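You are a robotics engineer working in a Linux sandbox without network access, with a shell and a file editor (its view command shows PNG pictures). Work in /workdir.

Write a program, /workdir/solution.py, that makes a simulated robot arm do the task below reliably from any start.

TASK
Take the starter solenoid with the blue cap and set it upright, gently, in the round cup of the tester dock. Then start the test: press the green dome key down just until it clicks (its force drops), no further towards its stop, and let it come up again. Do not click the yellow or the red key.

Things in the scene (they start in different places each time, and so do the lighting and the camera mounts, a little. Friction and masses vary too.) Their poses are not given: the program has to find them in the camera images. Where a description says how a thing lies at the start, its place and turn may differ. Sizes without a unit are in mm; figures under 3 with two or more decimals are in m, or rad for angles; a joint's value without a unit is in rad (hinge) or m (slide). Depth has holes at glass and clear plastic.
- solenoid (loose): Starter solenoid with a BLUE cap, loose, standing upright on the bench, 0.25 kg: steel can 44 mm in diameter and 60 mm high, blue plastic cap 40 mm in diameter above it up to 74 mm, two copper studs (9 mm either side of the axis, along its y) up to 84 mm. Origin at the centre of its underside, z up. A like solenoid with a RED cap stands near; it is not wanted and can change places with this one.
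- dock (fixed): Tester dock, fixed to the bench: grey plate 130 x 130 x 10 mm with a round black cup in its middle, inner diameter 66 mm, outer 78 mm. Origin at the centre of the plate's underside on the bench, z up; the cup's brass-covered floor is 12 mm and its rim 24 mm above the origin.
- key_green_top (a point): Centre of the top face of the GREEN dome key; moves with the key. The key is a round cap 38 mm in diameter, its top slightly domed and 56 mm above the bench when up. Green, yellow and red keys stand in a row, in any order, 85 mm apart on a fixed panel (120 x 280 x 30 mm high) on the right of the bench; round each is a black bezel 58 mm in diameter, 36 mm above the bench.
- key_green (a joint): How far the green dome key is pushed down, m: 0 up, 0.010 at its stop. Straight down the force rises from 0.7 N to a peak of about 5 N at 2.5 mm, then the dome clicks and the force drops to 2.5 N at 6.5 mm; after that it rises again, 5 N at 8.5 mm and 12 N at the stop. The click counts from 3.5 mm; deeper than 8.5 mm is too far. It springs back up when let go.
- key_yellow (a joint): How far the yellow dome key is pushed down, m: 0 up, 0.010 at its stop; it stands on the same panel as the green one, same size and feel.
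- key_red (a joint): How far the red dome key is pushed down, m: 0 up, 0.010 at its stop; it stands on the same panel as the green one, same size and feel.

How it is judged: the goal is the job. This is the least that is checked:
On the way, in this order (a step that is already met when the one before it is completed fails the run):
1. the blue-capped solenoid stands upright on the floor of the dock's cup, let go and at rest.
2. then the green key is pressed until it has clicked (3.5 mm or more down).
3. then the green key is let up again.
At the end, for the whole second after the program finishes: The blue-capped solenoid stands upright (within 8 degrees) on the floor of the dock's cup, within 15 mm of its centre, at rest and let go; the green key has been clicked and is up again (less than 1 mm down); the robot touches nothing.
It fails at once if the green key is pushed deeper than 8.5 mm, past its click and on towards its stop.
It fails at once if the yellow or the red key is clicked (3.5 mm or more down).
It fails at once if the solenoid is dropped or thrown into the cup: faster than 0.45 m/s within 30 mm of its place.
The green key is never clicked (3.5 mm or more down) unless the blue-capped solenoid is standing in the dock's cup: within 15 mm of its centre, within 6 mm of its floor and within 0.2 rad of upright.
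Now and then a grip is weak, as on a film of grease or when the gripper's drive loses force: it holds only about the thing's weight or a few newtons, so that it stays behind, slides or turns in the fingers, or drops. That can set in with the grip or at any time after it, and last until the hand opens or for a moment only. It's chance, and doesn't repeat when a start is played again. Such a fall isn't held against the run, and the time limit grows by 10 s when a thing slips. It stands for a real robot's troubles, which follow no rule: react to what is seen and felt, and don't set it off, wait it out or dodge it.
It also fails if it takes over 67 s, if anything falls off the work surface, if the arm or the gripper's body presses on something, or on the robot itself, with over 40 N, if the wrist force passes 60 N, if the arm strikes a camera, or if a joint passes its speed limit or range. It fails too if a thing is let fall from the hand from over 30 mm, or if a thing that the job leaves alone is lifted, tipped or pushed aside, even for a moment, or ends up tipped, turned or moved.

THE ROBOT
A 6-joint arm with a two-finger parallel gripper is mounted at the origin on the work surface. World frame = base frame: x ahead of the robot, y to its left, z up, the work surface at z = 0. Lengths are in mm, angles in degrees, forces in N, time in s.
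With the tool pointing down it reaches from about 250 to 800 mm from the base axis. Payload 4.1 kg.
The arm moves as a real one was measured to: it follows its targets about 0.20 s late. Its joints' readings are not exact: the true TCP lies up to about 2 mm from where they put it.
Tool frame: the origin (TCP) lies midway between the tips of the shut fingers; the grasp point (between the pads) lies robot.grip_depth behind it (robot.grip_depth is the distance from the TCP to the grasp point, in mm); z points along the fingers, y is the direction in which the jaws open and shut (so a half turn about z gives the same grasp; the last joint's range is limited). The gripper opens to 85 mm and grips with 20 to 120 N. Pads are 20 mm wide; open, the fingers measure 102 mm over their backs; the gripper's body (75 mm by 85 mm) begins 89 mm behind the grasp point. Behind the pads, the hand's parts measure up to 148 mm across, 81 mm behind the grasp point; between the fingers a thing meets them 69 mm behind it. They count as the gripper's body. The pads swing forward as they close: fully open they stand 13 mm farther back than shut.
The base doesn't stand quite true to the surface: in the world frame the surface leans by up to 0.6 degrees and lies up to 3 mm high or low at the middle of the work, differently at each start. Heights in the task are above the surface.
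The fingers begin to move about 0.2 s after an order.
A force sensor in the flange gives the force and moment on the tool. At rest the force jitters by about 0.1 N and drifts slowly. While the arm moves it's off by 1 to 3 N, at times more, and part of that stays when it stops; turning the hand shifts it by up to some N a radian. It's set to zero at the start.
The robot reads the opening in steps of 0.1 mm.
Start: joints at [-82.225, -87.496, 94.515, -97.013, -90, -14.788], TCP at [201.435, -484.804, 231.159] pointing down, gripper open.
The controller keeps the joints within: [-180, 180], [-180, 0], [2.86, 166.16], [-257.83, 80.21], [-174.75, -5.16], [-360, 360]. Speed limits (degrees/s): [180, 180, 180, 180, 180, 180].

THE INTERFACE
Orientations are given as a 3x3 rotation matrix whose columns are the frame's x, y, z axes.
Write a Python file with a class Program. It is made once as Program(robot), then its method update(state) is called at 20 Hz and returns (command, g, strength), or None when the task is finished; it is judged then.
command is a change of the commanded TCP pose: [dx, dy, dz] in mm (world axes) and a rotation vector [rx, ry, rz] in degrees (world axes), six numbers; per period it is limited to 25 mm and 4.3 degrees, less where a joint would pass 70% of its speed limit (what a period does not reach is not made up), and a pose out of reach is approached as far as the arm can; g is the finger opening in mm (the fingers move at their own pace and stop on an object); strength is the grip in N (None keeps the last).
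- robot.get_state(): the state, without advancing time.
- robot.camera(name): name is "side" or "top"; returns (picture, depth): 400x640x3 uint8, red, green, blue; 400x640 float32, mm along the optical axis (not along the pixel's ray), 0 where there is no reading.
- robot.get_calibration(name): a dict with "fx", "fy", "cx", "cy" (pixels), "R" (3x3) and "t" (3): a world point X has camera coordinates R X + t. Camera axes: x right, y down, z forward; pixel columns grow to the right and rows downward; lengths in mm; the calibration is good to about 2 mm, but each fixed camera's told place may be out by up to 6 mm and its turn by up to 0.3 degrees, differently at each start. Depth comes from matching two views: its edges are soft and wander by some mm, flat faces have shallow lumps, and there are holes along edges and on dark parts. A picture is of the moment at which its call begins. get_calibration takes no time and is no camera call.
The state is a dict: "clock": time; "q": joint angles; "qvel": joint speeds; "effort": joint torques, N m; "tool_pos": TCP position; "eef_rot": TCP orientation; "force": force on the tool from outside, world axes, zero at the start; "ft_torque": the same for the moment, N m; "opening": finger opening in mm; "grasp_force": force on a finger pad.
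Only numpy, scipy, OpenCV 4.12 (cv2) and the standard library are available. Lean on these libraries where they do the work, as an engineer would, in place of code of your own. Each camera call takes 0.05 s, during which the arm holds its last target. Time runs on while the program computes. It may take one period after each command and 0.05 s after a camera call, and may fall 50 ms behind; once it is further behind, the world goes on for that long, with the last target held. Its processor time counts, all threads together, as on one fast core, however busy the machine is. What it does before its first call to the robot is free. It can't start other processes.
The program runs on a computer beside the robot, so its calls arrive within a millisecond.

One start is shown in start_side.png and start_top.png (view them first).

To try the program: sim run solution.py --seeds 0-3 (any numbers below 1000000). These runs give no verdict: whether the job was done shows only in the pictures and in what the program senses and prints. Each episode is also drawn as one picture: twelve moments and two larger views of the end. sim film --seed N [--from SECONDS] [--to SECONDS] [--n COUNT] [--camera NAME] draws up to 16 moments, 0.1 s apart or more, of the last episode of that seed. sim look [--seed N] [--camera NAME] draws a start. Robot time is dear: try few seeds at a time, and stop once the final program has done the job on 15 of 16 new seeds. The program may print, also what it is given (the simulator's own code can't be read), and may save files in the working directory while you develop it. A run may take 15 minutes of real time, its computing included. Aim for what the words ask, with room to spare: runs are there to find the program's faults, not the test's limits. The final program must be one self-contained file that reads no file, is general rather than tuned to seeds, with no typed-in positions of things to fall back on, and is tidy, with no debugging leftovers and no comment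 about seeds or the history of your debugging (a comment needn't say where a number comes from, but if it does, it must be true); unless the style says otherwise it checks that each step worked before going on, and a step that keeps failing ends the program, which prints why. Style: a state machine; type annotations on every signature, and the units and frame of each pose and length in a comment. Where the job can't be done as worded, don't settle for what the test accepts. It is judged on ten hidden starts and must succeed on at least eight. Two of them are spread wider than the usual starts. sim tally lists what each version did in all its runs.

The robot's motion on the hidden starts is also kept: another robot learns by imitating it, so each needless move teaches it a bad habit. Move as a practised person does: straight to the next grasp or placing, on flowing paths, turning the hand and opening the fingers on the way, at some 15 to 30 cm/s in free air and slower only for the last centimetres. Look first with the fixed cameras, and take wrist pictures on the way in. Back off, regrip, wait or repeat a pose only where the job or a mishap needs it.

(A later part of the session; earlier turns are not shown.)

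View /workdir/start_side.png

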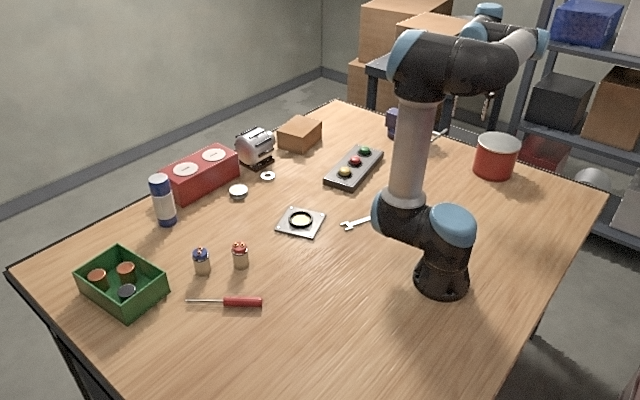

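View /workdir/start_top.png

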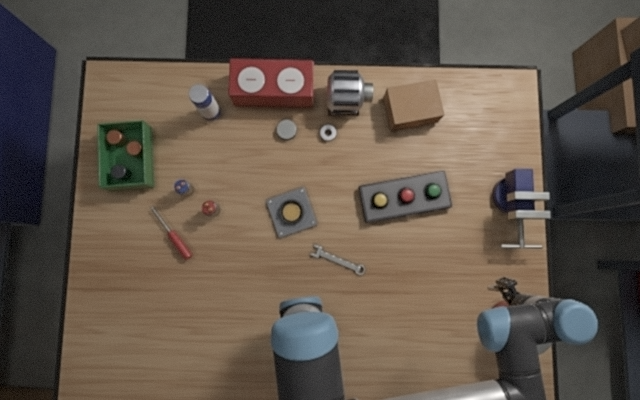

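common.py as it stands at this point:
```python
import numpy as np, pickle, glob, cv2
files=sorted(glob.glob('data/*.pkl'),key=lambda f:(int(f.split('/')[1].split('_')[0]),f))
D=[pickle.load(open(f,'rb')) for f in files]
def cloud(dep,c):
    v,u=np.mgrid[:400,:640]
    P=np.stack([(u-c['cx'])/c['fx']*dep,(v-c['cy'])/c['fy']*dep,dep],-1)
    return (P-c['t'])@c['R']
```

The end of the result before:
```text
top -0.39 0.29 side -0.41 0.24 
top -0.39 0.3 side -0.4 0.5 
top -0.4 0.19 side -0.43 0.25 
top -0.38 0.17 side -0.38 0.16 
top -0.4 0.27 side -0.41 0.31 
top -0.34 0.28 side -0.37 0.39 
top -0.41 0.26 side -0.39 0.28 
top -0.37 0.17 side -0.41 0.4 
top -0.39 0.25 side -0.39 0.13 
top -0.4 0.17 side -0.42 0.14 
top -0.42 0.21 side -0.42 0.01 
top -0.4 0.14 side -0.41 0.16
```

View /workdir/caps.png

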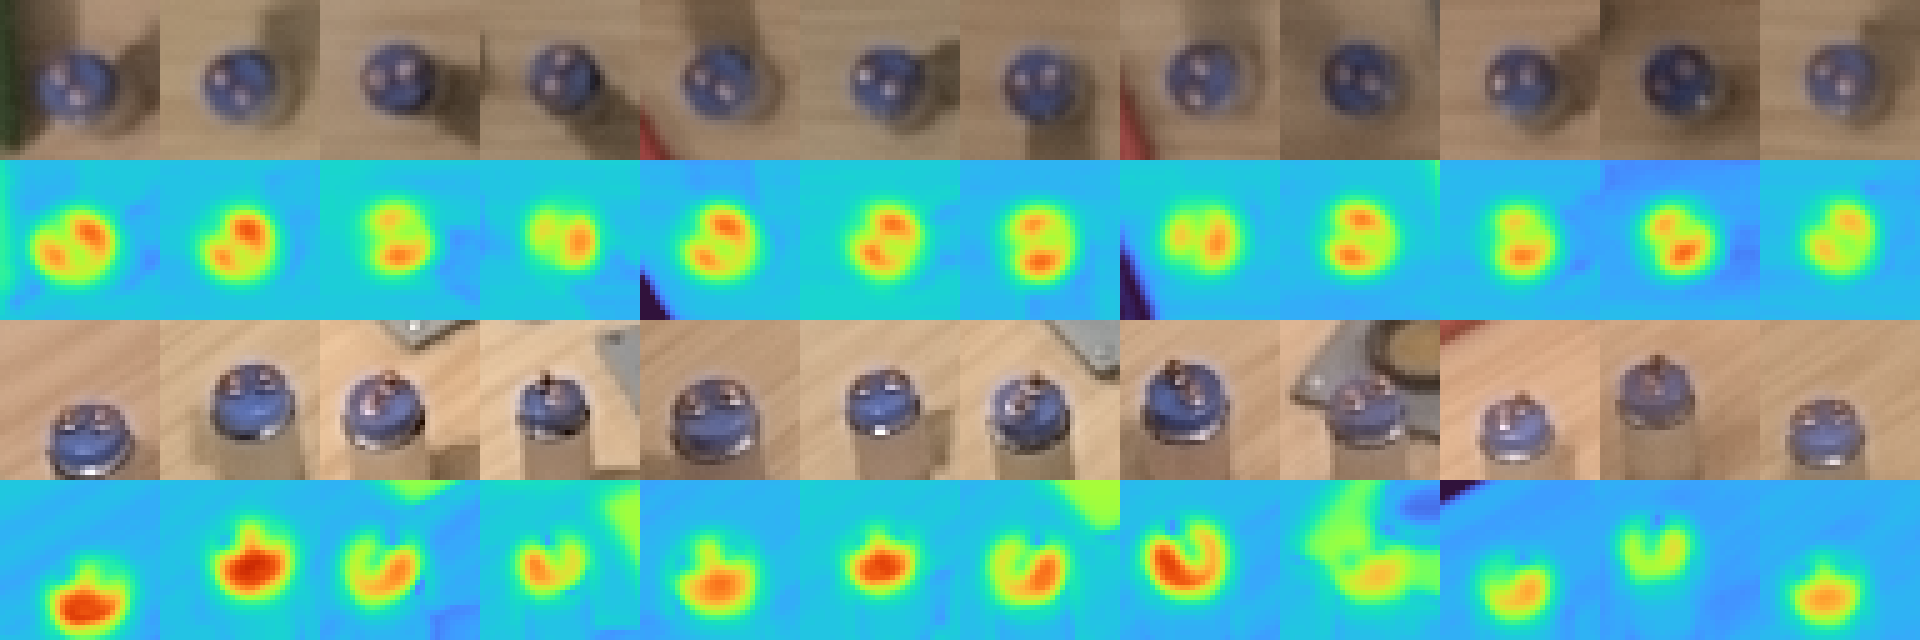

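```bash
cd /workdir; cat > solution.py <<'E'
"""Stand the blue-capped solenoid in the tester dock, then click the green key.

Units: mm, s and N; angles are in rad unless a name or comment says degrees.
Frames: "world" is the robot's base frame. "Bench" coordinates are world x and y with the
height above the bench in place of z. "Tool" has its origin at the TCP, z along the fingers
and y along the jaws' travel. A solenoid's "foot" is the centre of its underside.
"""
from __future__ import annotations

from collections import deque
from enum import Enum, auto
from typing import Any, Callable, NamedTuple, Optional

import cv2
import numpy as np
from scipy.optimize import least_squares
from scipy.spatial import cKDTree
from scipy.spatial.transform import Rotation

Array = np.ndarray
UP = np.array([0.0, 0.0, 1.0])
PERIOD = 0.05  # s

# Sizes of things, mm; heights are above the bench.
CAN_RADIUS = 22.0
CAP_MIDDLE = 67.0
SOLENOID_LENGTH = 75.0  # foot to the top of the cap, with a little for the studs
STUD_TOP = 84.0
CUP_FLOOR = 12.0
CUP_RIM = 24.0
CUP_RADII = (33.0, 39.0)  # inner, outer
KEY_TOP = 56.0
KEY_RADIUS = 19.0
PANEL_TOP = 30.0
BASE_RADIUS = 59.5  # the robot's own base, 55 to 85 mm up, as the side camera measures it

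# The hand.
GRASP_HEIGHT = 39.0  # mm from the foot to the grasp point, along the solenoid
OPEN = 76.0  # mm
GRIP = 60.0  # N
LIGHT_GRIP = 20.0  # N

# Motion.
TRAVEL_SPEED = 280.0  # mm/s
CARRY_SPEED = 220.0  # mm/s
ACCELERATION = 700.0  # mm/s^2
TURN_RATE = np.radians(55.0)  # rad/s
TOUCH_SPEED = 14.0  # mm/s
PRESS_SPEED = 6.0  # mm/s
ROOM = 22.0  # mm, wanted between the hand and other things
MAX_TRIES = 4


class Failure(Exception):
    """A step cannot be completed; the message says why."""


class Pose(NamedTuple):
    """A TCP pose."""
    pos: Array  # mm, world
    rot: Array  # columns: the tool's axes in the world


class Solenoid(NamedTuple):
    """Where the solenoid is; the frame is stated where one is kept or returned."""
    foot: Array  # mm
    axis: Array  # unit vector from the foot to the cap


def unit(vector: Array) -> Array:
    return vector / max(float(np.linalg.norm(vector)), 1e-9)


def turn(rotvec: Array) -> Array:
    """The rotation matrix of a rotation vector (rad)."""
    return Rotation.from_rotvec(rotvec).as_matrix()


def turn_between(start: Array, end: Array) -> Array:
    """The rotation vector (rad, world axes) from one orientation to another."""
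    return Rotation.from_matrix(end @ start.T).as_rotvec()


def righting(axis: Array) -> Array:
    """The smallest rotation vector (rad) that makes a unit vector point up."""
    return unit(np.cross(axis, UP)) * np.arccos(np.clip(axis[2], -1.0, 1.0))


def hand_down(yaw: float) -> Array:
    """The orientation with the fingers down and the jaws' travel along `yaw` (world)."""
    jaw = np.array([np.cos(yaw), np.sin(yaw), 0.0])
    return np.column_stack([np.cross(jaw, -UP), jaw, -UP])


def yaw_of(rot: Array) -> float:
    """The heading of the jaws' travel (world)."""
    return float(np.arctan2(rot[1, 1], rot[0, 1]))


# ---------------------------------------------------------------- seeing

class Picture(NamedTuple):
    colour: Array  # rows x columns x RGB, float
    points: Array  # rows x columns x 3, mm, bench; NaN where there is no depth


class Camera:
    """A fixed camera whose readings are levelled on the bench and shifted into place."""

    def __init__(self, robot: Any, name: str) -> None:
        self.robot, self.name = robot, name
        told = robot.get_calibration(name)
        self.rot = np.asarray(told["R"], float)
        self.origin = -self.rot.T @ np.asarray(told["t"], float)  # mm, world as told
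        self.lens = np.array([[told["fx"], 0, told["cx"]], [0, told["fy"], told["cy"]], [0, 0, 1]])
        rows, columns = np.mgrid[:400, :640]
        pixels = np.dstack([columns, rows, np.ones_like(rows)])
        self.rays = (pixels @ np.linalg.inv(self.lens).T @ self.rot).astype(np.float32)
        self.plane = np.zeros(3)  # the bench as this camera sees it: z = plane . (x, y, 1), mm
        self.shift = np.zeros(2)  # mm, added to this camera's x and y to give the world's

    def to_bench(self, told: Array) -> Array:
        """Points (mm) from the world as told by the calibration to bench coordinates."""
        points = told.copy()
        points[..., 2] -= told[..., 0] * self.plane[0] + told[..., 1] * self.plane[1] + self.plane[2]
        points[..., :2] += self.shift
        return points

    def take(self, count: int = 1) -> Picture:
        """The mean of `count` frames."""
        frames = [self.robot.camera(self.name) for _ in range(count)]
        colour = sum(image.astype(np.float32) for image, _ in frames) / count
        readings = sum((depth > 0).astype(np.float32) for _, depth in frames)
        depth = sum(depth for _, depth in frames) / np.where(readings > 0, readings, np.nan)
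        return Picture(colour, self.to_bench(self.rays * depth[..., None] + self.origin.astype(np.float32)))

    def take_and_level(self, count: int) -> Picture:
        """The first picture; the bench within the arm's reach is fitted to it."""
        colour, points = self.take(count)
        bench = points[::3, ::3].reshape(-1, 3).astype(float)
        bench = bench[(np.abs(bench[:, 2]) < 25) & (bench[:, 0] > 100) & within_reach(bench)]
        if len(bench) < 500:
            raise Failure(f"the {self.name} camera does not see the bench")
        terms = np.column_stack([bench[:, :2], np.ones(len(bench))])
        for tolerance in (25.0, 8.0, 5.0, 4.0):  # mm
            near = np.abs(terms @ self.plane - bench[:, 2]) < tolerance
            self.plane = np.linalg.lstsq(terms[near], bench[near, 2], rcond=None)[0]
        return Picture(colour, self.to_bench(points))

    def move_by(self, step: Array, picture: Picture) -> None:
        """Correct this camera, and a picture that it took, by `step` (x, y in mm, world)."""
        self.shift = self.shift + step
        picture.points[..., :2] += step

    def homography(self, height: float) -> Array:
        """The map from (x, y) in mm, bench, at `height` mm to pixels."""
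        told = np.array([[1, 0, 0], [0, 1, 0], self.plane + [0, 0, height]])
        unshift = np.array([[1, 0, -self.shift[0]], [0, 1, -self.shift[1]], [0, 0, 1]])
        return self.lens @ self.rot @ (told - np.outer(self.origin, [0, 0, 1])) @ unshift

    def locate(self, pixel: Array, height: float) -> Array:
        """(x, y) in mm, bench, of what is seen at `pixel` and is `height` mm up."""
        point = np.linalg.solve(self.homography(height), [*pixel, 1.0])
        return point[:2] / point[2]


def within_reach(points: Array) -> Array:
    """Which points (mm, bench) lie in the ring that the hand can work in, with a margin."""
    radius = np.hypot(points[..., 0], points[..., 1])
    return (radius > 220) & (radius < 850)


def distance_from(points: Array, centre: Array) -> Array:
    """Horizontal distances, mm."""
    return np.hypot(points[..., 0] - centre[0], points[..., 1] - centre[1])


def tint(picture: Picture, channel: int) -> Array:
    """Per pixel, the log ratio of one colour channel to the stronger of the other two."""
    smooth = cv2.GaussianBlur(picture.colour, (0, 0), 0.7) + 5.0
    return np.log(smooth[..., channel] / np.maximum(smooth[..., channel - 1], smooth[..., channel - 2]))


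def round_patches(camera: Camera, mask: Array, height: float, radius: float) -> list[tuple[Array, Array]]:
    """Patches of `mask` like a disc of `radius` mm, `height` mm up: (centre in mm, bench; pixels)."""
    closed = cv2.morphologyEx(mask.astype(np.uint8), cv2.MORPH_CLOSE, np.ones((3, 3), np.uint8))
    patches = []
    for outline in cv2.findContours(closed, cv2.RETR_EXTERNAL, cv2.CHAIN_APPROX_NONE)[0]:
        if not 15 < len(outline) < 90:
            continue
        hull = cv2.convexHull(outline)
        flat = cv2.perspectiveTransform(hull.astype(np.float32), np.linalg.inv(camera.homography(height)))
        moments = cv2.moments(flat)
        if moments["m00"] > 0.35 * np.pi * radius ** 2 and cv2.minEnclosingCircle(flat)[1] < 1.5 * radius:
            centre = np.array([moments["m10"], moments["m01"]]) / moments["m00"]
            patches.append((centre, cv2.fillConvexPoly(np.zeros_like(closed), hull, 1) > 0))
    return patches


def find_blue_cap(camera: Camera, picture: Picture) -> Optional[Array]:
    """(x, y) in mm, bench, of the bluest thing that is shaped like a standing solenoid."""
    blue, heights = tint(picture, 2), picture.points[..., 2]
    bench_tint = np.median(blue[np.abs(heights) < 4])
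    mask = (blue > bench_tint + 0.27) & ~(heights < 40) & ~(heights > 100)
    best, best_tint = None, bench_tint + 0.4
    for centre, pixels in round_patches(camera, mask, CAP_MIDDLE, 20.0):
        strength = np.percentile(blue[pixels], 75)
        if strength < best_tint or not within_reach(centre):
            continue
        away = distance_from(picture.points, centre)
        top, around = heights[away < 14], heights[(away > 30) & (away < 42)]
        if len(top) > 15 and 64 < np.median(top) < 86 and np.mean(around > 55) < 0.3:
            best, best_tint = centre, strength
    return best


def find_green_key(camera: Camera, picture: Picture) -> Optional[Array]:
    """(x, y) in mm, bench, of the green disc that stands at key height on the panel."""
    green, heights = tint(picture, 1), picture.points[..., 2]
    best, best_tint = None, 0.0
    for centre, pixels in round_patches(camera, green > 0.12, KEY_TOP - 5, KEY_RADIUS):
        away = distance_from(picture.points, centre)
        top, around = heights[away < 12], heights[(away > 34) & (away < 50)]
        if (len(top) > 10 and len(around) > 30 and abs(np.median(top) - KEY_TOP) < 10
                and abs(np.median(around) - PANEL_TOP) < 8 and green[pixels].mean() > best_tint):
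            best, best_tint = centre, green[pixels].mean()
    return best


def find_cup(camera: Camera, picture: Picture, around: Array, span: float) -> Optional[Array]:
    """(x, y) in mm, bench, of the cup's black ring, sought within `span` mm of `around`."""
    cell, half = 2.0, 26  # mm per cell of the plan view; cells from the template's centre to its edge
    cells = int(span / cell) + half
    corner = around - cells * cell
    to_pixels = camera.homography((CUP_FLOOR + CUP_RIM) / 2) @ [[cell, 0, corner[0]], [0, cell, corner[1]], [0, 0, 1]]
    grey, heights = (
        cv2.warpPerspective(layer, to_pixels, (2 * cells + 1,) * 2, flags=cv2.INTER_LINEAR | cv2.WARP_INVERSE_MAP)
        for layer in (np.log(picture.colour.mean(axis=2) + 20), picture.points[..., 2].copy()))
    radius = cell * np.hypot(*np.mgrid[-half:half + 1, -half:half + 1])
    ring = np.exp(-0.5 * ((radius - np.mean(CUP_RADII)) / 4.5) ** 2).astype(np.float32)
    score = cv2.matchTemplate(grey, -ring, cv2.TM_CCOEFF_NORMED)
    on_plate = cv2.blur(((heights > 4) & (heights < CUP_RIM + 2)).astype(np.float32), ring.shape)
    row, column = np.unravel_index(np.argmax(score * (on_plate[half:-half, half:-half] > 0.6)), score.shape)
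    peak = score[max(row - 1, 0):row + 2, max(column - 1, 0):column + 2]
    if peak.shape != (3, 3) or peak[1, 1] < 0.5:
        return None
    fine = [0.5 * (a - c) / min(a - 2 * b + c, -1e-6) for a, b, c in (peak[1], peak[:, 1])]
    return corner + cell * (np.array([column, row]) + half + np.clip(fine, -1, 1))


def find_upright(picture: Picture, near: Array, radius: float, heights: tuple[float, float]) -> Optional[Array]:
    """(x, y) in mm, bench, of an upright cylinder of `radius` mm, from its wall between two heights."""
    points = picture.points
    wall = points[(points[..., 2] > heights[0]) & (points[..., 2] < heights[1])].astype(float)
    wall = wall[distance_from(wall, near) < radius + 20]
    if len(wall) < 40:
        return None
    return least_squares(lambda centre: distance_from(wall, centre) - radius, near, loss="cauchy", f_scale=2.0).x


def off_surface(points: Array, solenoid: Solenoid) -> Array:
    """Signed distances (mm) of points from the solenoid's surface, both in the same frame."""
    offsets = points - solenoid.foot
    along = offsets @ solenoid.axis
    radial = np.linalg.norm(offsets - np.outer(along, solenoid.axis), axis=1) - CAN_RADIUS
    axial = np.abs(along - SOLENOID_LENGTH / 2) - SOLENOID_LENGTH / 2
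    return np.hypot(np.maximum(radial, 0), np.maximum(axial, 0)) + np.minimum(np.maximum(radial, axial), 0)


class Scene:
    """The two cameras, brought into the robot's frame, and the things found at the start."""

    def __init__(self, robot: Any, hand: Pose) -> None:
        self.top, self.side = Camera(robot, "top"), Camera(robot, "side")
        above, beside = self.top.take_and_level(2), self.side.take_and_level(2)

        # The robot's base, at the origin, shows how far the side camera is out.
        base = find_upright(beside, np.zeros(2), BASE_RADIUS, (55.0, 85.0))
        if base is not None:
            self.side.move_by(-base, beside)

        cap = find_blue_cap(self.top, above)
        key = find_green_key(self.top, above)
        cup = find_cup(self.top, above, np.array([500.0, 0.0]), 500.0)
        for name, place in (("blue-capped solenoid", cap), ("green key", key), ("dock's cup", cup)):
            if place is None:
                raise Failure(f"the {name} is not in sight")

        # What both cameras see shows how far the top camera is out.
        step = np.zeros(2)
        if (seen := find_cup(self.side, beside, cup, 30.0)) is not None:
            step = seen - cup
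        elif (seen := find_upright(beside, cap, CAN_RADIUS, (15.0, 55.0))) is not None:
            step = seen - cap
        self.top.move_by(step, above)

        self.cup = np.append(cup + step, CUP_FLOOR)  # mm, bench: centre of the cup's floor
        self.key = np.append(key + step, KEY_TOP)  # mm, bench: centre of the green key's top
        self.first_sighting = Solenoid(np.append(cap + step, 0.0), UP)  # bench

        # The bench in the world: z = plane . (x, y, 1), mm. The cameras give its lean well, but
        # its height is known better beforehand, so that theirs counts only in part.
        self.plane = (self.top.plane + self.side.plane) / 2
        self.plane[2] -= 0.75 * self.plane @ [*self.cup[:2], 1.0]

        points = above.points[cv2.erode((above.points[..., 2] > 7).astype(np.uint8), np.ones((2, 2))) > 0]
        on_robot = (distance_from(points, hand.pos) < 200) & (points[:, 2] > hand.pos[2] - 60)
        fixed = (within_reach(points) & (points[:, 2] < 260) & ~on_robot
                 & (distance_from(points, self.first_sighting.foot) > CAN_RADIUS + 12))
        self.obstacles = cKDTree(self.to_world(points[fixed]))  # mm, world: all but the solenoid

    def to_world(self, points: Array) -> Array:
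        """Points (mm) from bench to world coordinates."""
        return points + np.multiply.outer(points[..., :2] @ self.plane[:2] + self.plane[2], UP)

    def crowding(self, points: Array) -> float:
        """A cost (mm^2) that grows as a pose's points (mm, world; last axes n x 3) near other things."""
        gaps = np.minimum(self.obstacles.query(points, distance_upper_bound=ROOM)[0], ROOM)
        return float(np.sum((ROOM - gaps.min(axis=-1)) ** 2))


# ---------------------------------------------------------------- moving

def hand_outline(opening: float, grip_depth: float) -> Array:
    """Points (mm, tool) on the outside of the hand, with the jaws `opening` mm apart."""
    back = opening / 2 + 9
    # Per slice: mm behind the grasp point, half width, half span along the jaws' travel.
    slices = [(-17, 11, back), (0, 11, back), (20, 12, back + 6), (40, 16, back + 14), (60, 19, back + 22),
              (81, 19, 74), (92, 38, 43), (120, 38, 43), (150, 40, 43)]
    return np.array([(x * width, y * span, -grip_depth - behind)
                     for behind, width, span in slices for x in (-1, 0, 1) for y in (-1, 1)])


def solenoid_outline(solenoid: Solenoid) -> Array:
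    """Points (mm) on the can, in the frame that `solenoid` is given in."""
    angles = np.linspace(0, 2 * np.pi, 8, endpoint=False)
    circle = CAN_RADIUS * np.column_stack([np.cos(angles), np.sin(angles), np.zeros(8)])
    circle = circle @ turn(righting(solenoid.axis))
    return np.vstack([solenoid.foot] + [solenoid.foot + circle + up * solenoid.axis for up in (0, 25)])


def arch(start: Array, end: Array, rise: Array, drop: Array, lift: float, bow: float) -> Array:
    """A path (points in mm, world) that leaves along `rise`, arches over and arrives down `drop`.

    The arch's corners lie `lift` mm beyond its straight ends, and it bows `bow` mm to the left.
    """
    first, last = start + rise, end + drop
    corners = first + lift * unit(rise), last + lift * unit(drop)
    middle = (corners[0] + corners[1]) / 2
    t = np.linspace(0, 1, 40)[:, None]
    curve = np.vstack([(1 - t) ** 2 * a + 2 * t * (1 - t) * b + t ** 2 * c
                       for a, b, c in ((first, corners[0], middle), (middle, corners[1], last))])
    across = (corners[1] - corners[0]) * [1, 1, 0]
    share = np.clip((curve - corners[0]) @ across / max(across @ across, 1.0), 0, 1)
    curve += bow * np.outer(np.sin(np.pi * share), unit(np.cross(UP, across)))
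    return np.vstack([start, curve, end])


class Path:
    """TCP poses at even steps along a line of points; the hand turns between the straight ends."""

    def __init__(self, points: Array, start: Array, end: Array, straight: tuple[float, float] = (0.0, 0.0)) -> None:
        along = np.append(0.0, np.cumsum(np.linalg.norm(np.diff(points, axis=0), axis=1) + 1e-6))
        self.length = float(along[-1])  # mm
        self.along = np.linspace(0, self.length, int(self.length / 2) + 5)  # mm from the start
        self.points = np.column_stack([np.interp(self.along, along, axis) for axis in points.T])  # mm, world
        share = np.clip((self.along - straight[0]) / max(self.length - sum(straight), 1e-6), 0, 1)
        self.turned = np.outer(share * share * (3 - 2 * share), turn_between(start, end))  # rad, world
        self.start = start

    def sweep(self, outline: Array) -> Array:
        """Where points of the tool frame (mm) pass in the world, about every 16 mm of the way."""
        rots = turn(self.turned[::8]) @ self.start
        return self.points[::8, None] + outline @ rots.transpose(0, 2, 1)

    def timed(self, speed: float, end_speed: float = 0.0, gentle_end: float = 0.0) -> deque[Pose]:
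        """One pose per period, at up to `speed` mm/s and slower over the last `gentle_end` mm."""
        step = self.along[1]
        bend = np.linalg.norm(np.gradient(np.gradient(self.points, step, axis=0), step, axis=0), axis=1)
        twist = np.linalg.norm(np.gradient(self.turned, step, axis=0), axis=1)
        limit = np.minimum(np.sqrt(1.5 * ACCELERATION / (bend + 1e-9)), TURN_RATE / (twist + 1e-9)).clip(max=speed)
        left = self.length - self.along
        limit = np.where(left < gentle_end, np.minimum(limit, 30 + 3.5 * left), limit)
        limit[0], limit[-1] = 0.0, end_speed
        gain = 2 * ACCELERATION * self.along
        squared = np.minimum(np.minimum.accumulate(limit ** 2 - gain) + gain,
                             np.minimum.accumulate((limit ** 2 + gain)[::-1])[::-1] - gain)
        speeds = np.sqrt(squared.clip(min=0))
        times = np.append(0.0, np.cumsum(2 * step / (speeds[1:] + speeds[:-1])))
        ticks = np.linspace(0, times[-1], int(np.ceil(times[-1] / PERIOD)) + 1)[1:]
        table = np.column_stack([np.interp(ticks, times, column) for column in np.hstack([self.points, self.turned]).T])
        return deque(map(Pose, table[:, :3], turn(table[:, 3:]) @ self.start))


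def straight_path(start: Pose, end: Pose) -> Path:
    return Path(np.array([start.pos, end.pos]), start.rot, end.rot)


def clear_path(scene: Scene, start: Pose, end: Pose, rise: Array, drop: Array, outline: Array,
               lifts: tuple[float, ...], bows: tuple[float, ...] = (0.0,)) -> Path:
    """Of the arches with the given lifts and bows (mm), the shortest that leaves `outline` (tool) room."""
    straight = float(np.linalg.norm(rise)), float(np.linalg.norm(drop))
    paths = [Path(arch(start.pos, end.pos, rise, drop, lift, bow), start.rot, end.rot, straight)
             for lift in lifts for bow in bows]
    best, best_cost = paths[0], np.inf
    for path in sorted(paths, key=lambda path: path.length):
        if path.length >= best_cost:
            break
        near_base = max(0.0, 290.0 - distance_from(path.points, np.zeros(2)).min())
        cost = path.length + 5 * near_base + scene.crowding(path.sweep(outline))
        if cost < best_cost:
            best, best_cost = path, cost
    return best


# ---------------------------------------------------------------- the job

class State(Enum):
    LOOK = auto()
    REACH = auto()
    GRIP = auto()
    CARRY = auto()
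    LOWER = auto()
    RELEASE = auto()
    TO_KEY = auto()
    PRESS = auto()
    LET_UP = auto()
    DONE = auto()


class Program:
    """The state machine. Each handler runs once per period and returns the next state."""

    def __init__(self, robot: Any) -> None:
        self.robot = robot
        self.state = State.LOOK
        self.handlers: dict[State, Callable[[], State]] = {
            State.LOOK: self.look, State.REACH: self.reach, State.GRIP: self.grip, State.CARRY: self.carry,
            State.LOWER: self.lower, State.RELEASE: self.release, State.TO_KEY: self.to_key,
            State.PRESS: self.press, State.LET_UP: self.let_up}
        self.plan: deque[Pose] = deque()
        self.opening, self.strength = 85.0, GRIP
        self.entered = 0.0

    def update(self, state: dict[str, Any]) -> Optional[tuple[list[float], float, float]]:
        self.now = state
        self.hand = Pose(np.asarray(state["tool_pos"]), np.asarray(state["eef_rot"]))
        if self.state is State.LOOK:
            self.target = self.hand
        try:
            following = self.handlers[self.state]()
        except Failure as failure:
            print(f"Stopped in {self.state.name}: {failure}.")
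            return None
        if following is not self.state:
            self.state, self.entered = following, state["clock"]
        if self.state is State.DONE:
            return None
        last, self.target = self.target, self.plan.popleft() if self.plan else self.target
        command = [*(self.target.pos - last.pos), *np.degrees(turn_between(last.rot, self.target.rot))]
        return command, self.opening, self.strength

    def elapsed(self) -> float:
        return self.now["clock"] - self.entered

    def look(self) -> State:
        self.scene = scene = Scene(self.robot, self.hand)
        foot = scene.to_world(scene.first_sighting.foot)
        view = foot - scene.side.origin
        yaw = np.arctan2(view[1], view[0]) + np.pi / 2 + np.pi
        goal = Pose(foot + (GRASP_HEIGHT - self.robot.grip_depth) * UP, hand_down(yaw))
        self.held = Solenoid(goal.rot.T @ (foot - goal.pos), goal.rot.T @ UP)
        self.opening = OPEN
        self.plan = clear_path(scene, self.target, goal, 0 * UP, 72 * UP, hand_outline(OPEN, self.robot.grip_depth),
                               (60.0, 100.0), (0.0, -40.0)).timed(TRAVEL_SPEED, gentle_end=40)
        return State.REACH

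    def reach(self) -> State:
        if self.plan:
            return State.REACH
        self.opening = 0.0
        return State.GRIP

    def grip(self) -> State:
        if self.elapsed() < 1.2:
            return State.GRIP
        goal = Pose(self.scene.to_world(self.scene.cup) - self.target.rot @ self.held.foot + 36 * UP, self.target.rot)
        outline = np.vstack([hand_outline(44, self.robot.grip_depth), solenoid_outline(self.held)])
        self.plan = clear_path(self.scene, self.target, goal, 25 * UP, 0 * UP, outline,
                               (30.0, 60.0, 100.0), (0.0, -40.0, 40.0, -80.0, 80.0)).timed(CARRY_SPEED)
        return State.CARRY

    def carry(self) -> State:
        if self.plan:
            return State.CARRY
        self.plan = straight_path(self.target, Pose(self.target.pos - 30 * UP, self.target.rot)).timed(100, TOUCH_SPEED)
        self.plan.extend(Pose(self.target.pos - (30 + TOUCH_SPEED * PERIOD * k) * UP, self.target.rot) for k in range(1, 24))
        self.zero = self.now["force"][2]
        return State.LOWER

    def lower(self) -> State:
        if self.plan and self.now["force"][2] - self.zero < 6:
            return State.LOWER
        self.plan = deque([Pose(self.hand.pos, self.target.rot)])
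        self.opening = OPEN
        return State.RELEASE

    def release(self) -> State:
        if self.elapsed() < 0.8:
            return State.RELEASE
        goal = Pose(self.scene.to_world(self.scene.key) + 8 * UP, self.target.rot)
        self.plan = clear_path(self.scene, self.target, goal, 72 * UP, 20 * UP, hand_outline(44, self.robot.grip_depth),
                               (35.0,)).timed(TRAVEL_SPEED, gentle_end=25)
        return State.TO_KEY

    def to_key(self) -> State:
        if self.elapsed() > 0.6:
            self.opening, self.strength = 0.0, LIGHT_GRIP
        if self.plan:
            return State.TO_KEY
        self.zero = None
        return State.PRESS

    def press(self) -> State:
        if self.elapsed() < 0.5:
            self.zero, self.peak = self.now["force"][2], 0.0
            return State.PRESS
        force = self.now["force"][2] - self.zero
        self.peak = max(self.peak, force)
        if (self.peak > 3.5 and force < self.peak - 0.9) or self.elapsed() > 4.5:
            self.plan = straight_path(self.target, Pose(self.target.pos + 35 * UP, self.target.rot)).timed(100)
            return State.LET_UP
        self.plan.append(Pose(self.target.pos - PRESS_SPEED * PERIOD * UP, self.target.rot))
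        return State.PRESS

    def let_up(self) -> State:
        return State.LET_UP if self.elapsed() < 1.0 else State.DONE
E
cat > off.py <<'E'
from common import *
import solution as S, time
class R:
    grip_depth=18.8
    def __init__(s,d): s.d=d; s.k=0
    def get_calibration(s,n): return s.d[n+'c']
    def camera(s,n): s.k+=1; return s.d[n][s.k%3]
if __name__=='__main__':
  for d in D:
    t=time.process_time(); sc=S.Scene(R(d),S.Pose(d['st']['tool_pos'],d['st']['eef_rot'])); t=time.process_time()-t
    b=sc.side.take(2); f=sc.first_sighting.foot
    u=S.find_upright(b,f[:2],22,(15,55))
    print(f.round(1),sc.cup.round(1),sc.key.round(1),'side',sc.side.shift.round(1),'top',sc.top.shift.round(1),'can-cap',(u-f[:2]).round(1),'cup',S.find_cup(sc.side,b,sc.cup[:2],30) is not None,sc.obstacles.n,round(t,2))
E
python3 off.py
cat > mk.py <<'E'
import sys
src=open('solution.py').read()
extra=open(sys.argv[1]).read() if len(sys.argv)>1 else ''
open('dev.py','w').write(src+'\n'+extra+'''
import pickle, time, os
Base=Program
class Spy:
    def __init__(s,r): s.r=r; s.grip_depth=r.grip_depth; s.pics=[]
    def camera(s,n):
        st=s.r.get_state(); p=s.r.camera(n); s.pics.append((n,st,p)); return p
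    def __getattr__(s,a): return getattr(s.r,a)
class Program(Base):
    def __init__(s,r):
        super().__init__(Spy(r)); s.log=[]
    def update(s,st):
        a=s.state; t=time.process_time(); out=super().update(st); t=time.process_time()-t
        s.log.append(dict(st,state=s.state.name,target=s.target.pos,cpu=t,g=s.opening))
        if s.state is not a: print('%.2f %s cpu %.3f'%(st['clock'],s.state.name,t),np.round(st['tool_pos'],1),'open %.1f'%st['opening'])
        if out is None:
            name='%d_%d'%(s.scene.cup[0],s.scene.key[0]); print('log',name)
            pickle.dump(dict(log=s.log,pics=s.robot.pics,cal={n:s.robot.get_calibration(n) for n in('top','side')},cup=s.scene.to_world(s.scene.cup),key=s.scene.to_world(s.scene.key)),open('logs/%s.pkl'%name,'wb'))
        return out
''')
E
mkdir -p logs
```

```text
[560.3 446.7   0. ] [560.6  -8.6  12. ] [ 437.7 -293.7   56. ] side [1.5 3.3] top [-4.2  3.3] can-cap [ 1.2 -2.7] cup True 14332 0.22
[448.  409.4   0. ] [555.  129.3  12. ] [ 463.9 -194.8   56. ] side [-1.4  3. ] top [ 1.2 -8. ] can-cap [ 3.3 -1.1] cup True 13744 0.17
[405.9 351.7   0. ] [535.9 195.3  12. ] [ 416.  -362.3   56. ] side [-10.5  -6.8] top [-12.6   4. ] can-cap [ 3.2 -2.9] cup True 13974 0.15
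[555.6 204.2   0. ] [570.2  50.9  12. ] [ 436.3 -258.2   56. ] side [ 2.3 -5.7] top [-2.6  4.2] can-cap [ 5.8 -1.7] cup True 14406 0.16
[397.8 441.    0. ] [682.5  89.   12. ] [ 489.9 -245.3   56. ] side [-1.5 -3.7] top [-1.8  4.7] can-cap [ 0.4 -4.9] cup True 14222 0.15
[599.4 299.3   0. ] [403.3 229.5  12. ] [524.8 -92.4  56. ] side [-2.4 -2. ] top [-4.7  3.9] can-cap [ 5.6 -2.4] cup True 14586 0.16
[354.7 292.8   0. ] [434.6 128.1  12. ] [ 636.  -136.7   56. ] side [-4.2 -3. ] top [0.6 4.2] can-cap [ 0.7 -1.5] cup True 13354 0.17
[370.3 358.1   0. ] [593.3  57.9  12. ] [ 419.4 -203.7   56. ] side [-1.6 -1.9] top [1.  4.8] can-cap [6.8 1.2] cup True 13725 0.17
[419.6 252.3   0. ] [474.1 151.1  12. ] [ 521.3 -163.1   56. ] side [3.2 6.5] top [-3.5  4.7] can-cap [ 4.9 -1. ] cup True 13852 0.19
[621.6 279.4   0. ] [560. 122.  12.] [ 472.4 -278.9   56. ] side [-4.6 -5.9] top [-13.    5.8] can-cap [ 7.4 -1.5] cup True 14050 0.16
[494.  275.2   0. ] [613.6   7.7  12. ] [ 514.7 -264.8   56. ] side [-5.4 -4.9] top [3.2 2.2] can-cap [7.4 1.2] cup True 13882 0.16
[562.  307.9   0. ] [435.  179.4  12. ] [ 494.5 -197.9   56. ] side [  0.9 -11.4] top [-7.1  3.5] can-cap [ 8.2 -1.8] cup True 14059 0.17
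```

```bash
cd /workdir; cat > x_pics.py <<'E'
P0=Program
class Program(P0):
    def grip(s):
        if 0.95<s.elapsed()<1.03 and not hasattr(s,'a'): s.a=1; s.robot.camera('side'); s.robot.camera('top')
        return super().grip()
    def carry(s):
        if not s.plan: s.robot.camera('side')
        return super().carry()
    def press(s):
        if not hasattr(s,'b'): s.b=1; s.robot.camera('side'); s.robot.camera('top')
        return super().press()
E
python3 mk.py x_pics.py; sim run dev.py --seeds 0-2; ls pics logs
```

```text
seed 0: stopped at 15.75 s: the force at the wrist passed 60 N (15.75 s)
  peaks (forces smoothed over 0.04 s; joint_speed as a share of its limit): {'wrist_N': 60.9, 'joint_speed': 0.23}
  printed:
    0.00 REACH cpu 0.237 [ 201.4 -484.8  231.1] open 85.3
    4.85 GRIP cpu 0.000 [560.  446.1  30. ] open 76.0
    6.05 CARRY cpu 0.038 [560.4 446.3  23.4] open 41.3
    8.70 LOWER cpu 0.016 [560.6   7.4  67.4] open 41.3
    9.70 RELEASE cpu 0.000 [560.3  -9.1  33. ] open 41.3
    10.50 TO_KEY cpu 0.004 [560.3  -9.1  33. ] open 76.0
    12.80 PRESS cpu 0.000 [ 437.8 -293.7   68.4] open 0.0
seed 1: stopped at 15.22 s: the force at the wrist passed 60 N (15.22 s)
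  peaks (forces smoothed over 0.04 s; joint_speed as a share of its limit): {'wrist_N': 61.15, 'joint_speed': 0.25}
  printed:
    0.00 REACH cpu 0.255 [ 201.4 -484.8  231.2] open 85.3
    4.60 GRIP cpu 0.000 [448.  409.7  27.5] open 76.0
    5.80 CARRY cpu 0.026 [448.5 410.   20.9] open 41.2
    7.70 LOWER cpu 0.011 [549.1 145.6  66.9] open 41.2
    8.70 RELEASE cpu 0.000 [554.9 129.6  32.3] open 41.2
    9.50 TO_KEY cpu 0.004 [554.9 129.6  32.3] open 76.0
    11.90 PRESS cpu 0.000 [ 464.3 -193.7   69.9] open 0.0
seed 2: stopped at 16.22 s: the force at the wrist passed 60 N (16.22 s)
  peaks (forces smoothed over 0.04 s; joint_speed as a share of its limit): {'wrist_N': 60.55, 'joint_speed': 0.26}
  printed:
    0.00 REACH cpu 0.238 [ 201.4 -484.8  231.1] open 85.3
    4.40 GRIP cpu 0.000 [406.8 351.   28.3] open 76.0
    5.65 CARRY cpu 0.017 [407.  351.2  21.2] open 43.4
    7.15 LOWER cpu 0.012 [526.3 207.6  69.2] open 0.0
    8.80 RELEASE cpu 0.000 [536.4 194.9  25.2] open 0.0
    9.65 TO_KEY cpu 0.004 [536.4 194.9  25.2] open 76.0
    12.90 PRESS cpu 0.000 [ 416.7 -361.9   66. ] open 0.0
seed 0 drawn, picture: /workdir/pics/film_15_0.png
seed 1 drawn, picture: /workdir/pics/film_15_1.png
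seed 2 drawn, picture: /workdir/pics/film_15_2.png
3 run
logs:

pics:
film_15_0.png
film_15_1.png
film_15_2.png
```

View /workdir/pics/film_15_0.png

View /workdir/pics/film_15_2.png

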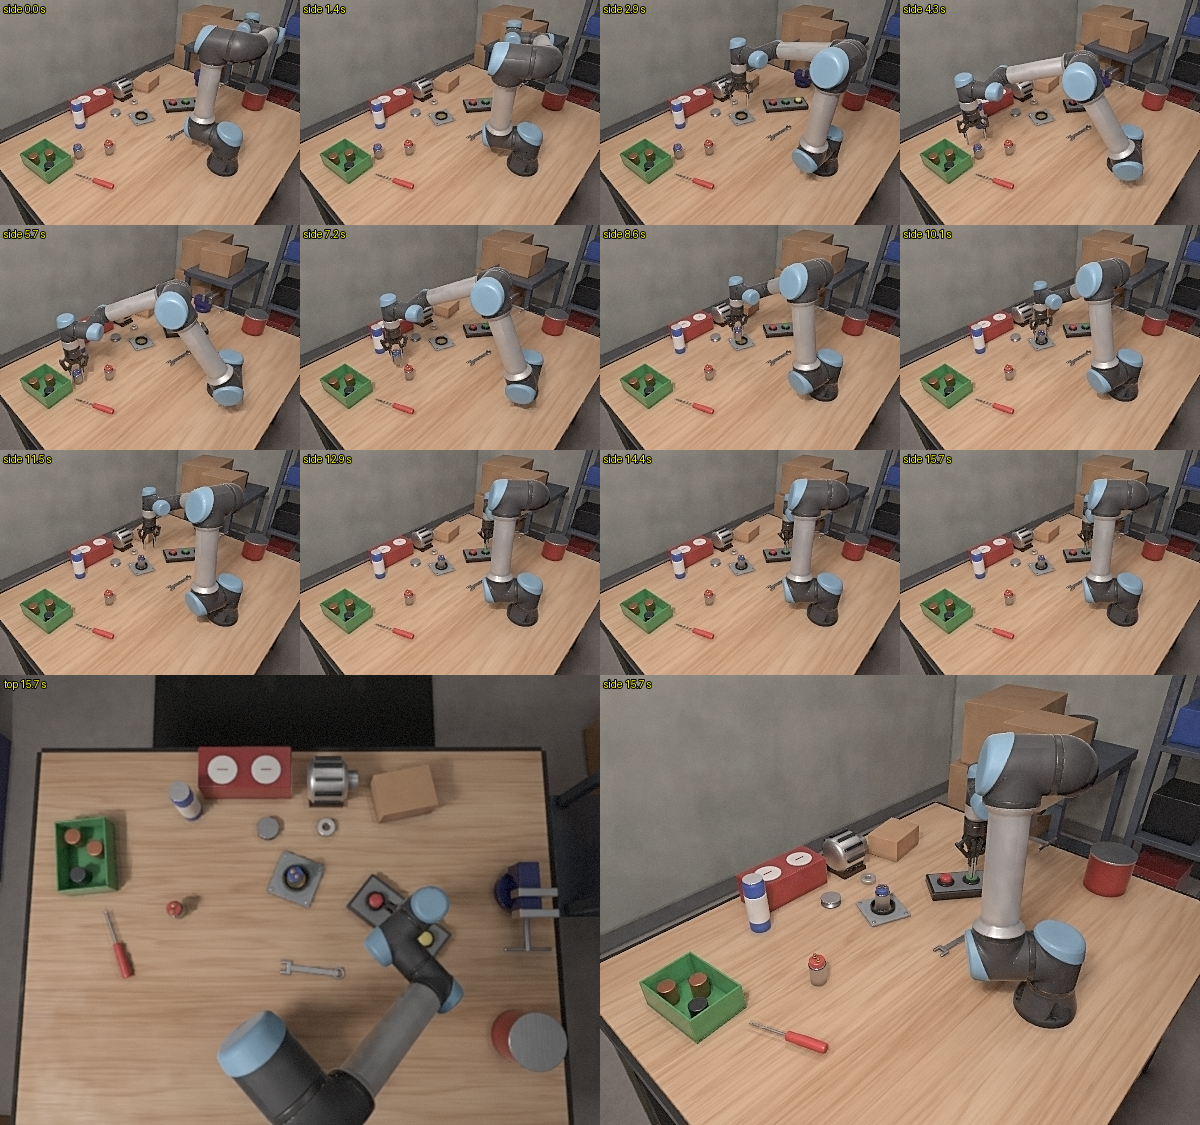

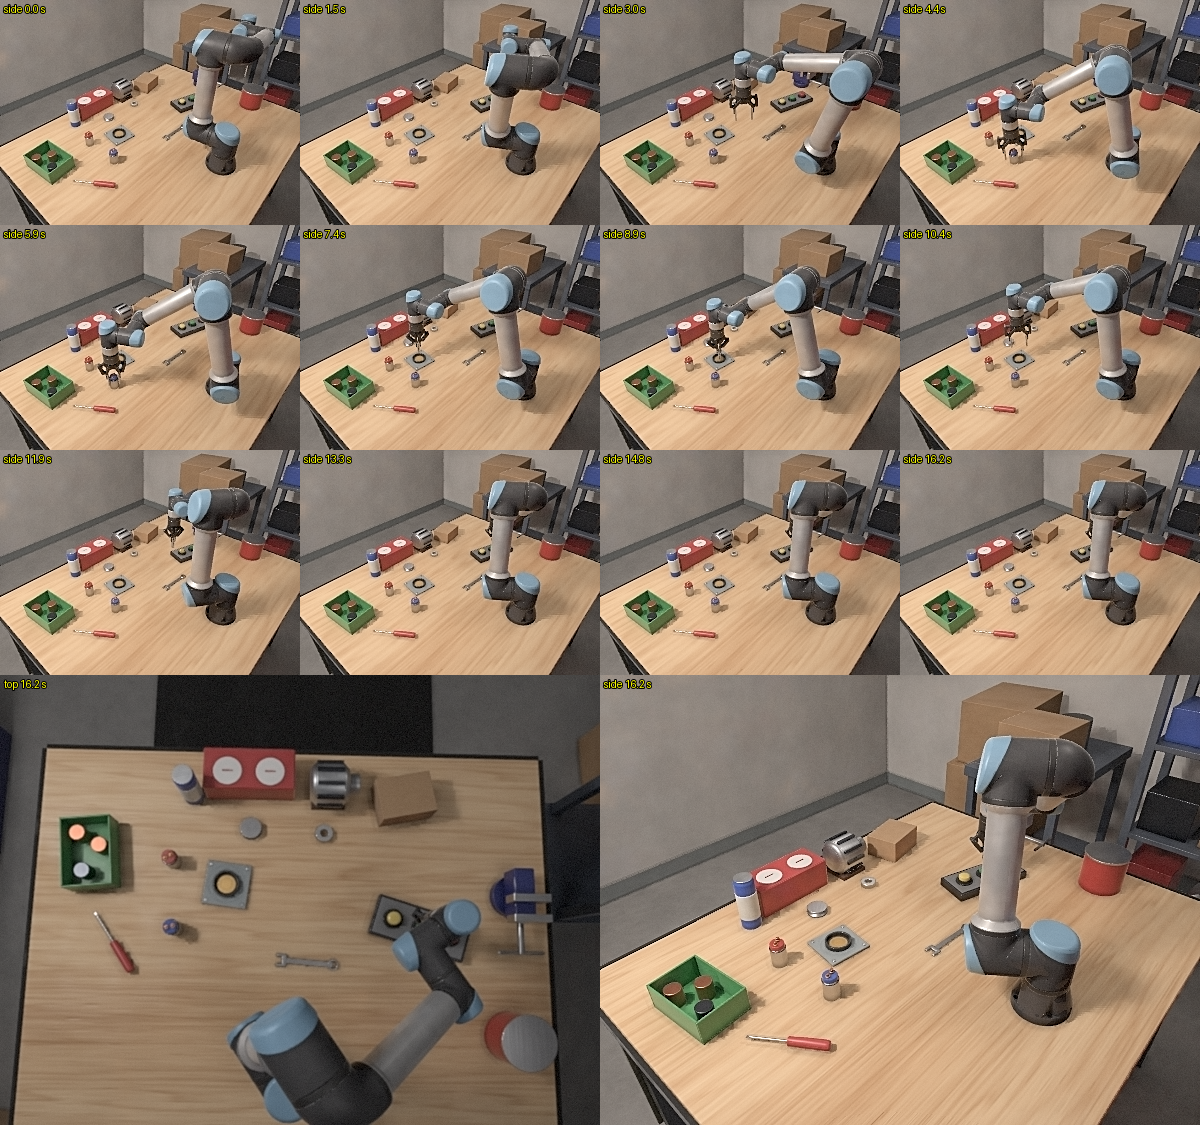

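```bash
cd /workdir; sed -i 's/or self.elapsed() > 4.5:/or force > 8 or self.elapsed() > 4.5:/' solution.py; python3 mk.py x_pics.py; sim run dev.py --seeds 0-2 | grep -E "seed|peaks|log|CARRY"
cat > pl.py <<'E'
import pickle,sys,numpy as np
import matplotlib; matplotlib.use('Agg'); import matplotlib.pyplot as P
fs=sys.argv[1:]
f,ax=P.subplots(len(fs),3,figsize=(20,4*len(fs)),squeeze=False,gridspec_kw=dict(width_ratios=[2,1,1]))
for a,n in zip(ax,fs):
    L=pickle.load(open(n,'rb'));l=L['log'];g=lambda k:np.array([x[k] for x in l]);t=g('clock');F=g('force');s=g('state')
    a[0].plot(t,F);a[0].plot(t,g('opening')/10,'k');a[0].plot(t,g('grasp_force')/10,'m');a[0].plot(t,g('tool_pos')[:,2]/20,'c');a[0].set_ylim(-8,12);a[0].grid();a[0].set_title(n)
    for i in np.where(s[1:]!=s[:-1])[0]: a[0].axvline(t[i+1],c='gray')
    for b,ss,ref in((a[1],['LOWER','RELEASE'],L['cup'][2]+20),(a[2],['PRESS','LET_UP'],L['key'][2])):
        m=np.isin(s,ss); b.plot(ref-g('tool_pos')[m,2],F[m,2],'.-'); b.plot(ref-g('target')[m,2],F[m,2],'r:');b.set_xlim(-12,12);b.grid()
P.tight_layout();P.savefig('pl.png',dpi=90)
E
python3 pl.py logs/*
```

```text
seed 0: ran (17.25 s)
  peaks (forces smoothed over 0.04 s; joint_speed as a share of its limit): {'wrist_N': 14.48, 'joint_speed': 0.23}
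    6.05 CARRY cpu 0.040 [560.4 446.3  23.4] open 41.3
    log 560_437
seed 1: ran (16.8 s)
  peaks (forces smoothed over 0.04 s; joint_speed as a share of its limit): {'wrist_N': 13.44, 'joint_speed': 0.25}
    5.80 CARRY cpu 0.016 [448.5 410.   20.8] open 41.2
    log 555_464
seed 2: ran (17.05 s)
  peaks (forces smoothed over 0.04 s; joint_speed as a share of its limit): {'wrist_N': 16.79, 'joint_speed': 0.26}
    5.65 CARRY cpu 0.026 [407.3 351.3  21.8] open 41.3
    log 536_416
seed 0 drawn, picture: /workdir/pics/film_18_0.png
seed 1 drawn, picture: /workdir/pics/film_18_1.png
seed 2 drawn, picture: /workdir/pics/film_18_2.png
Traceback (most recent call last):
  File "/workdir/pl.py", line 2, in <module>
    import matplotlib; matplotlib.use('Agg'); import matplotlib.pyplot as P
    ^^^^^^^^^^^^^^^^^
ModuleNotFoundError: No module named 'matplotlib'
```

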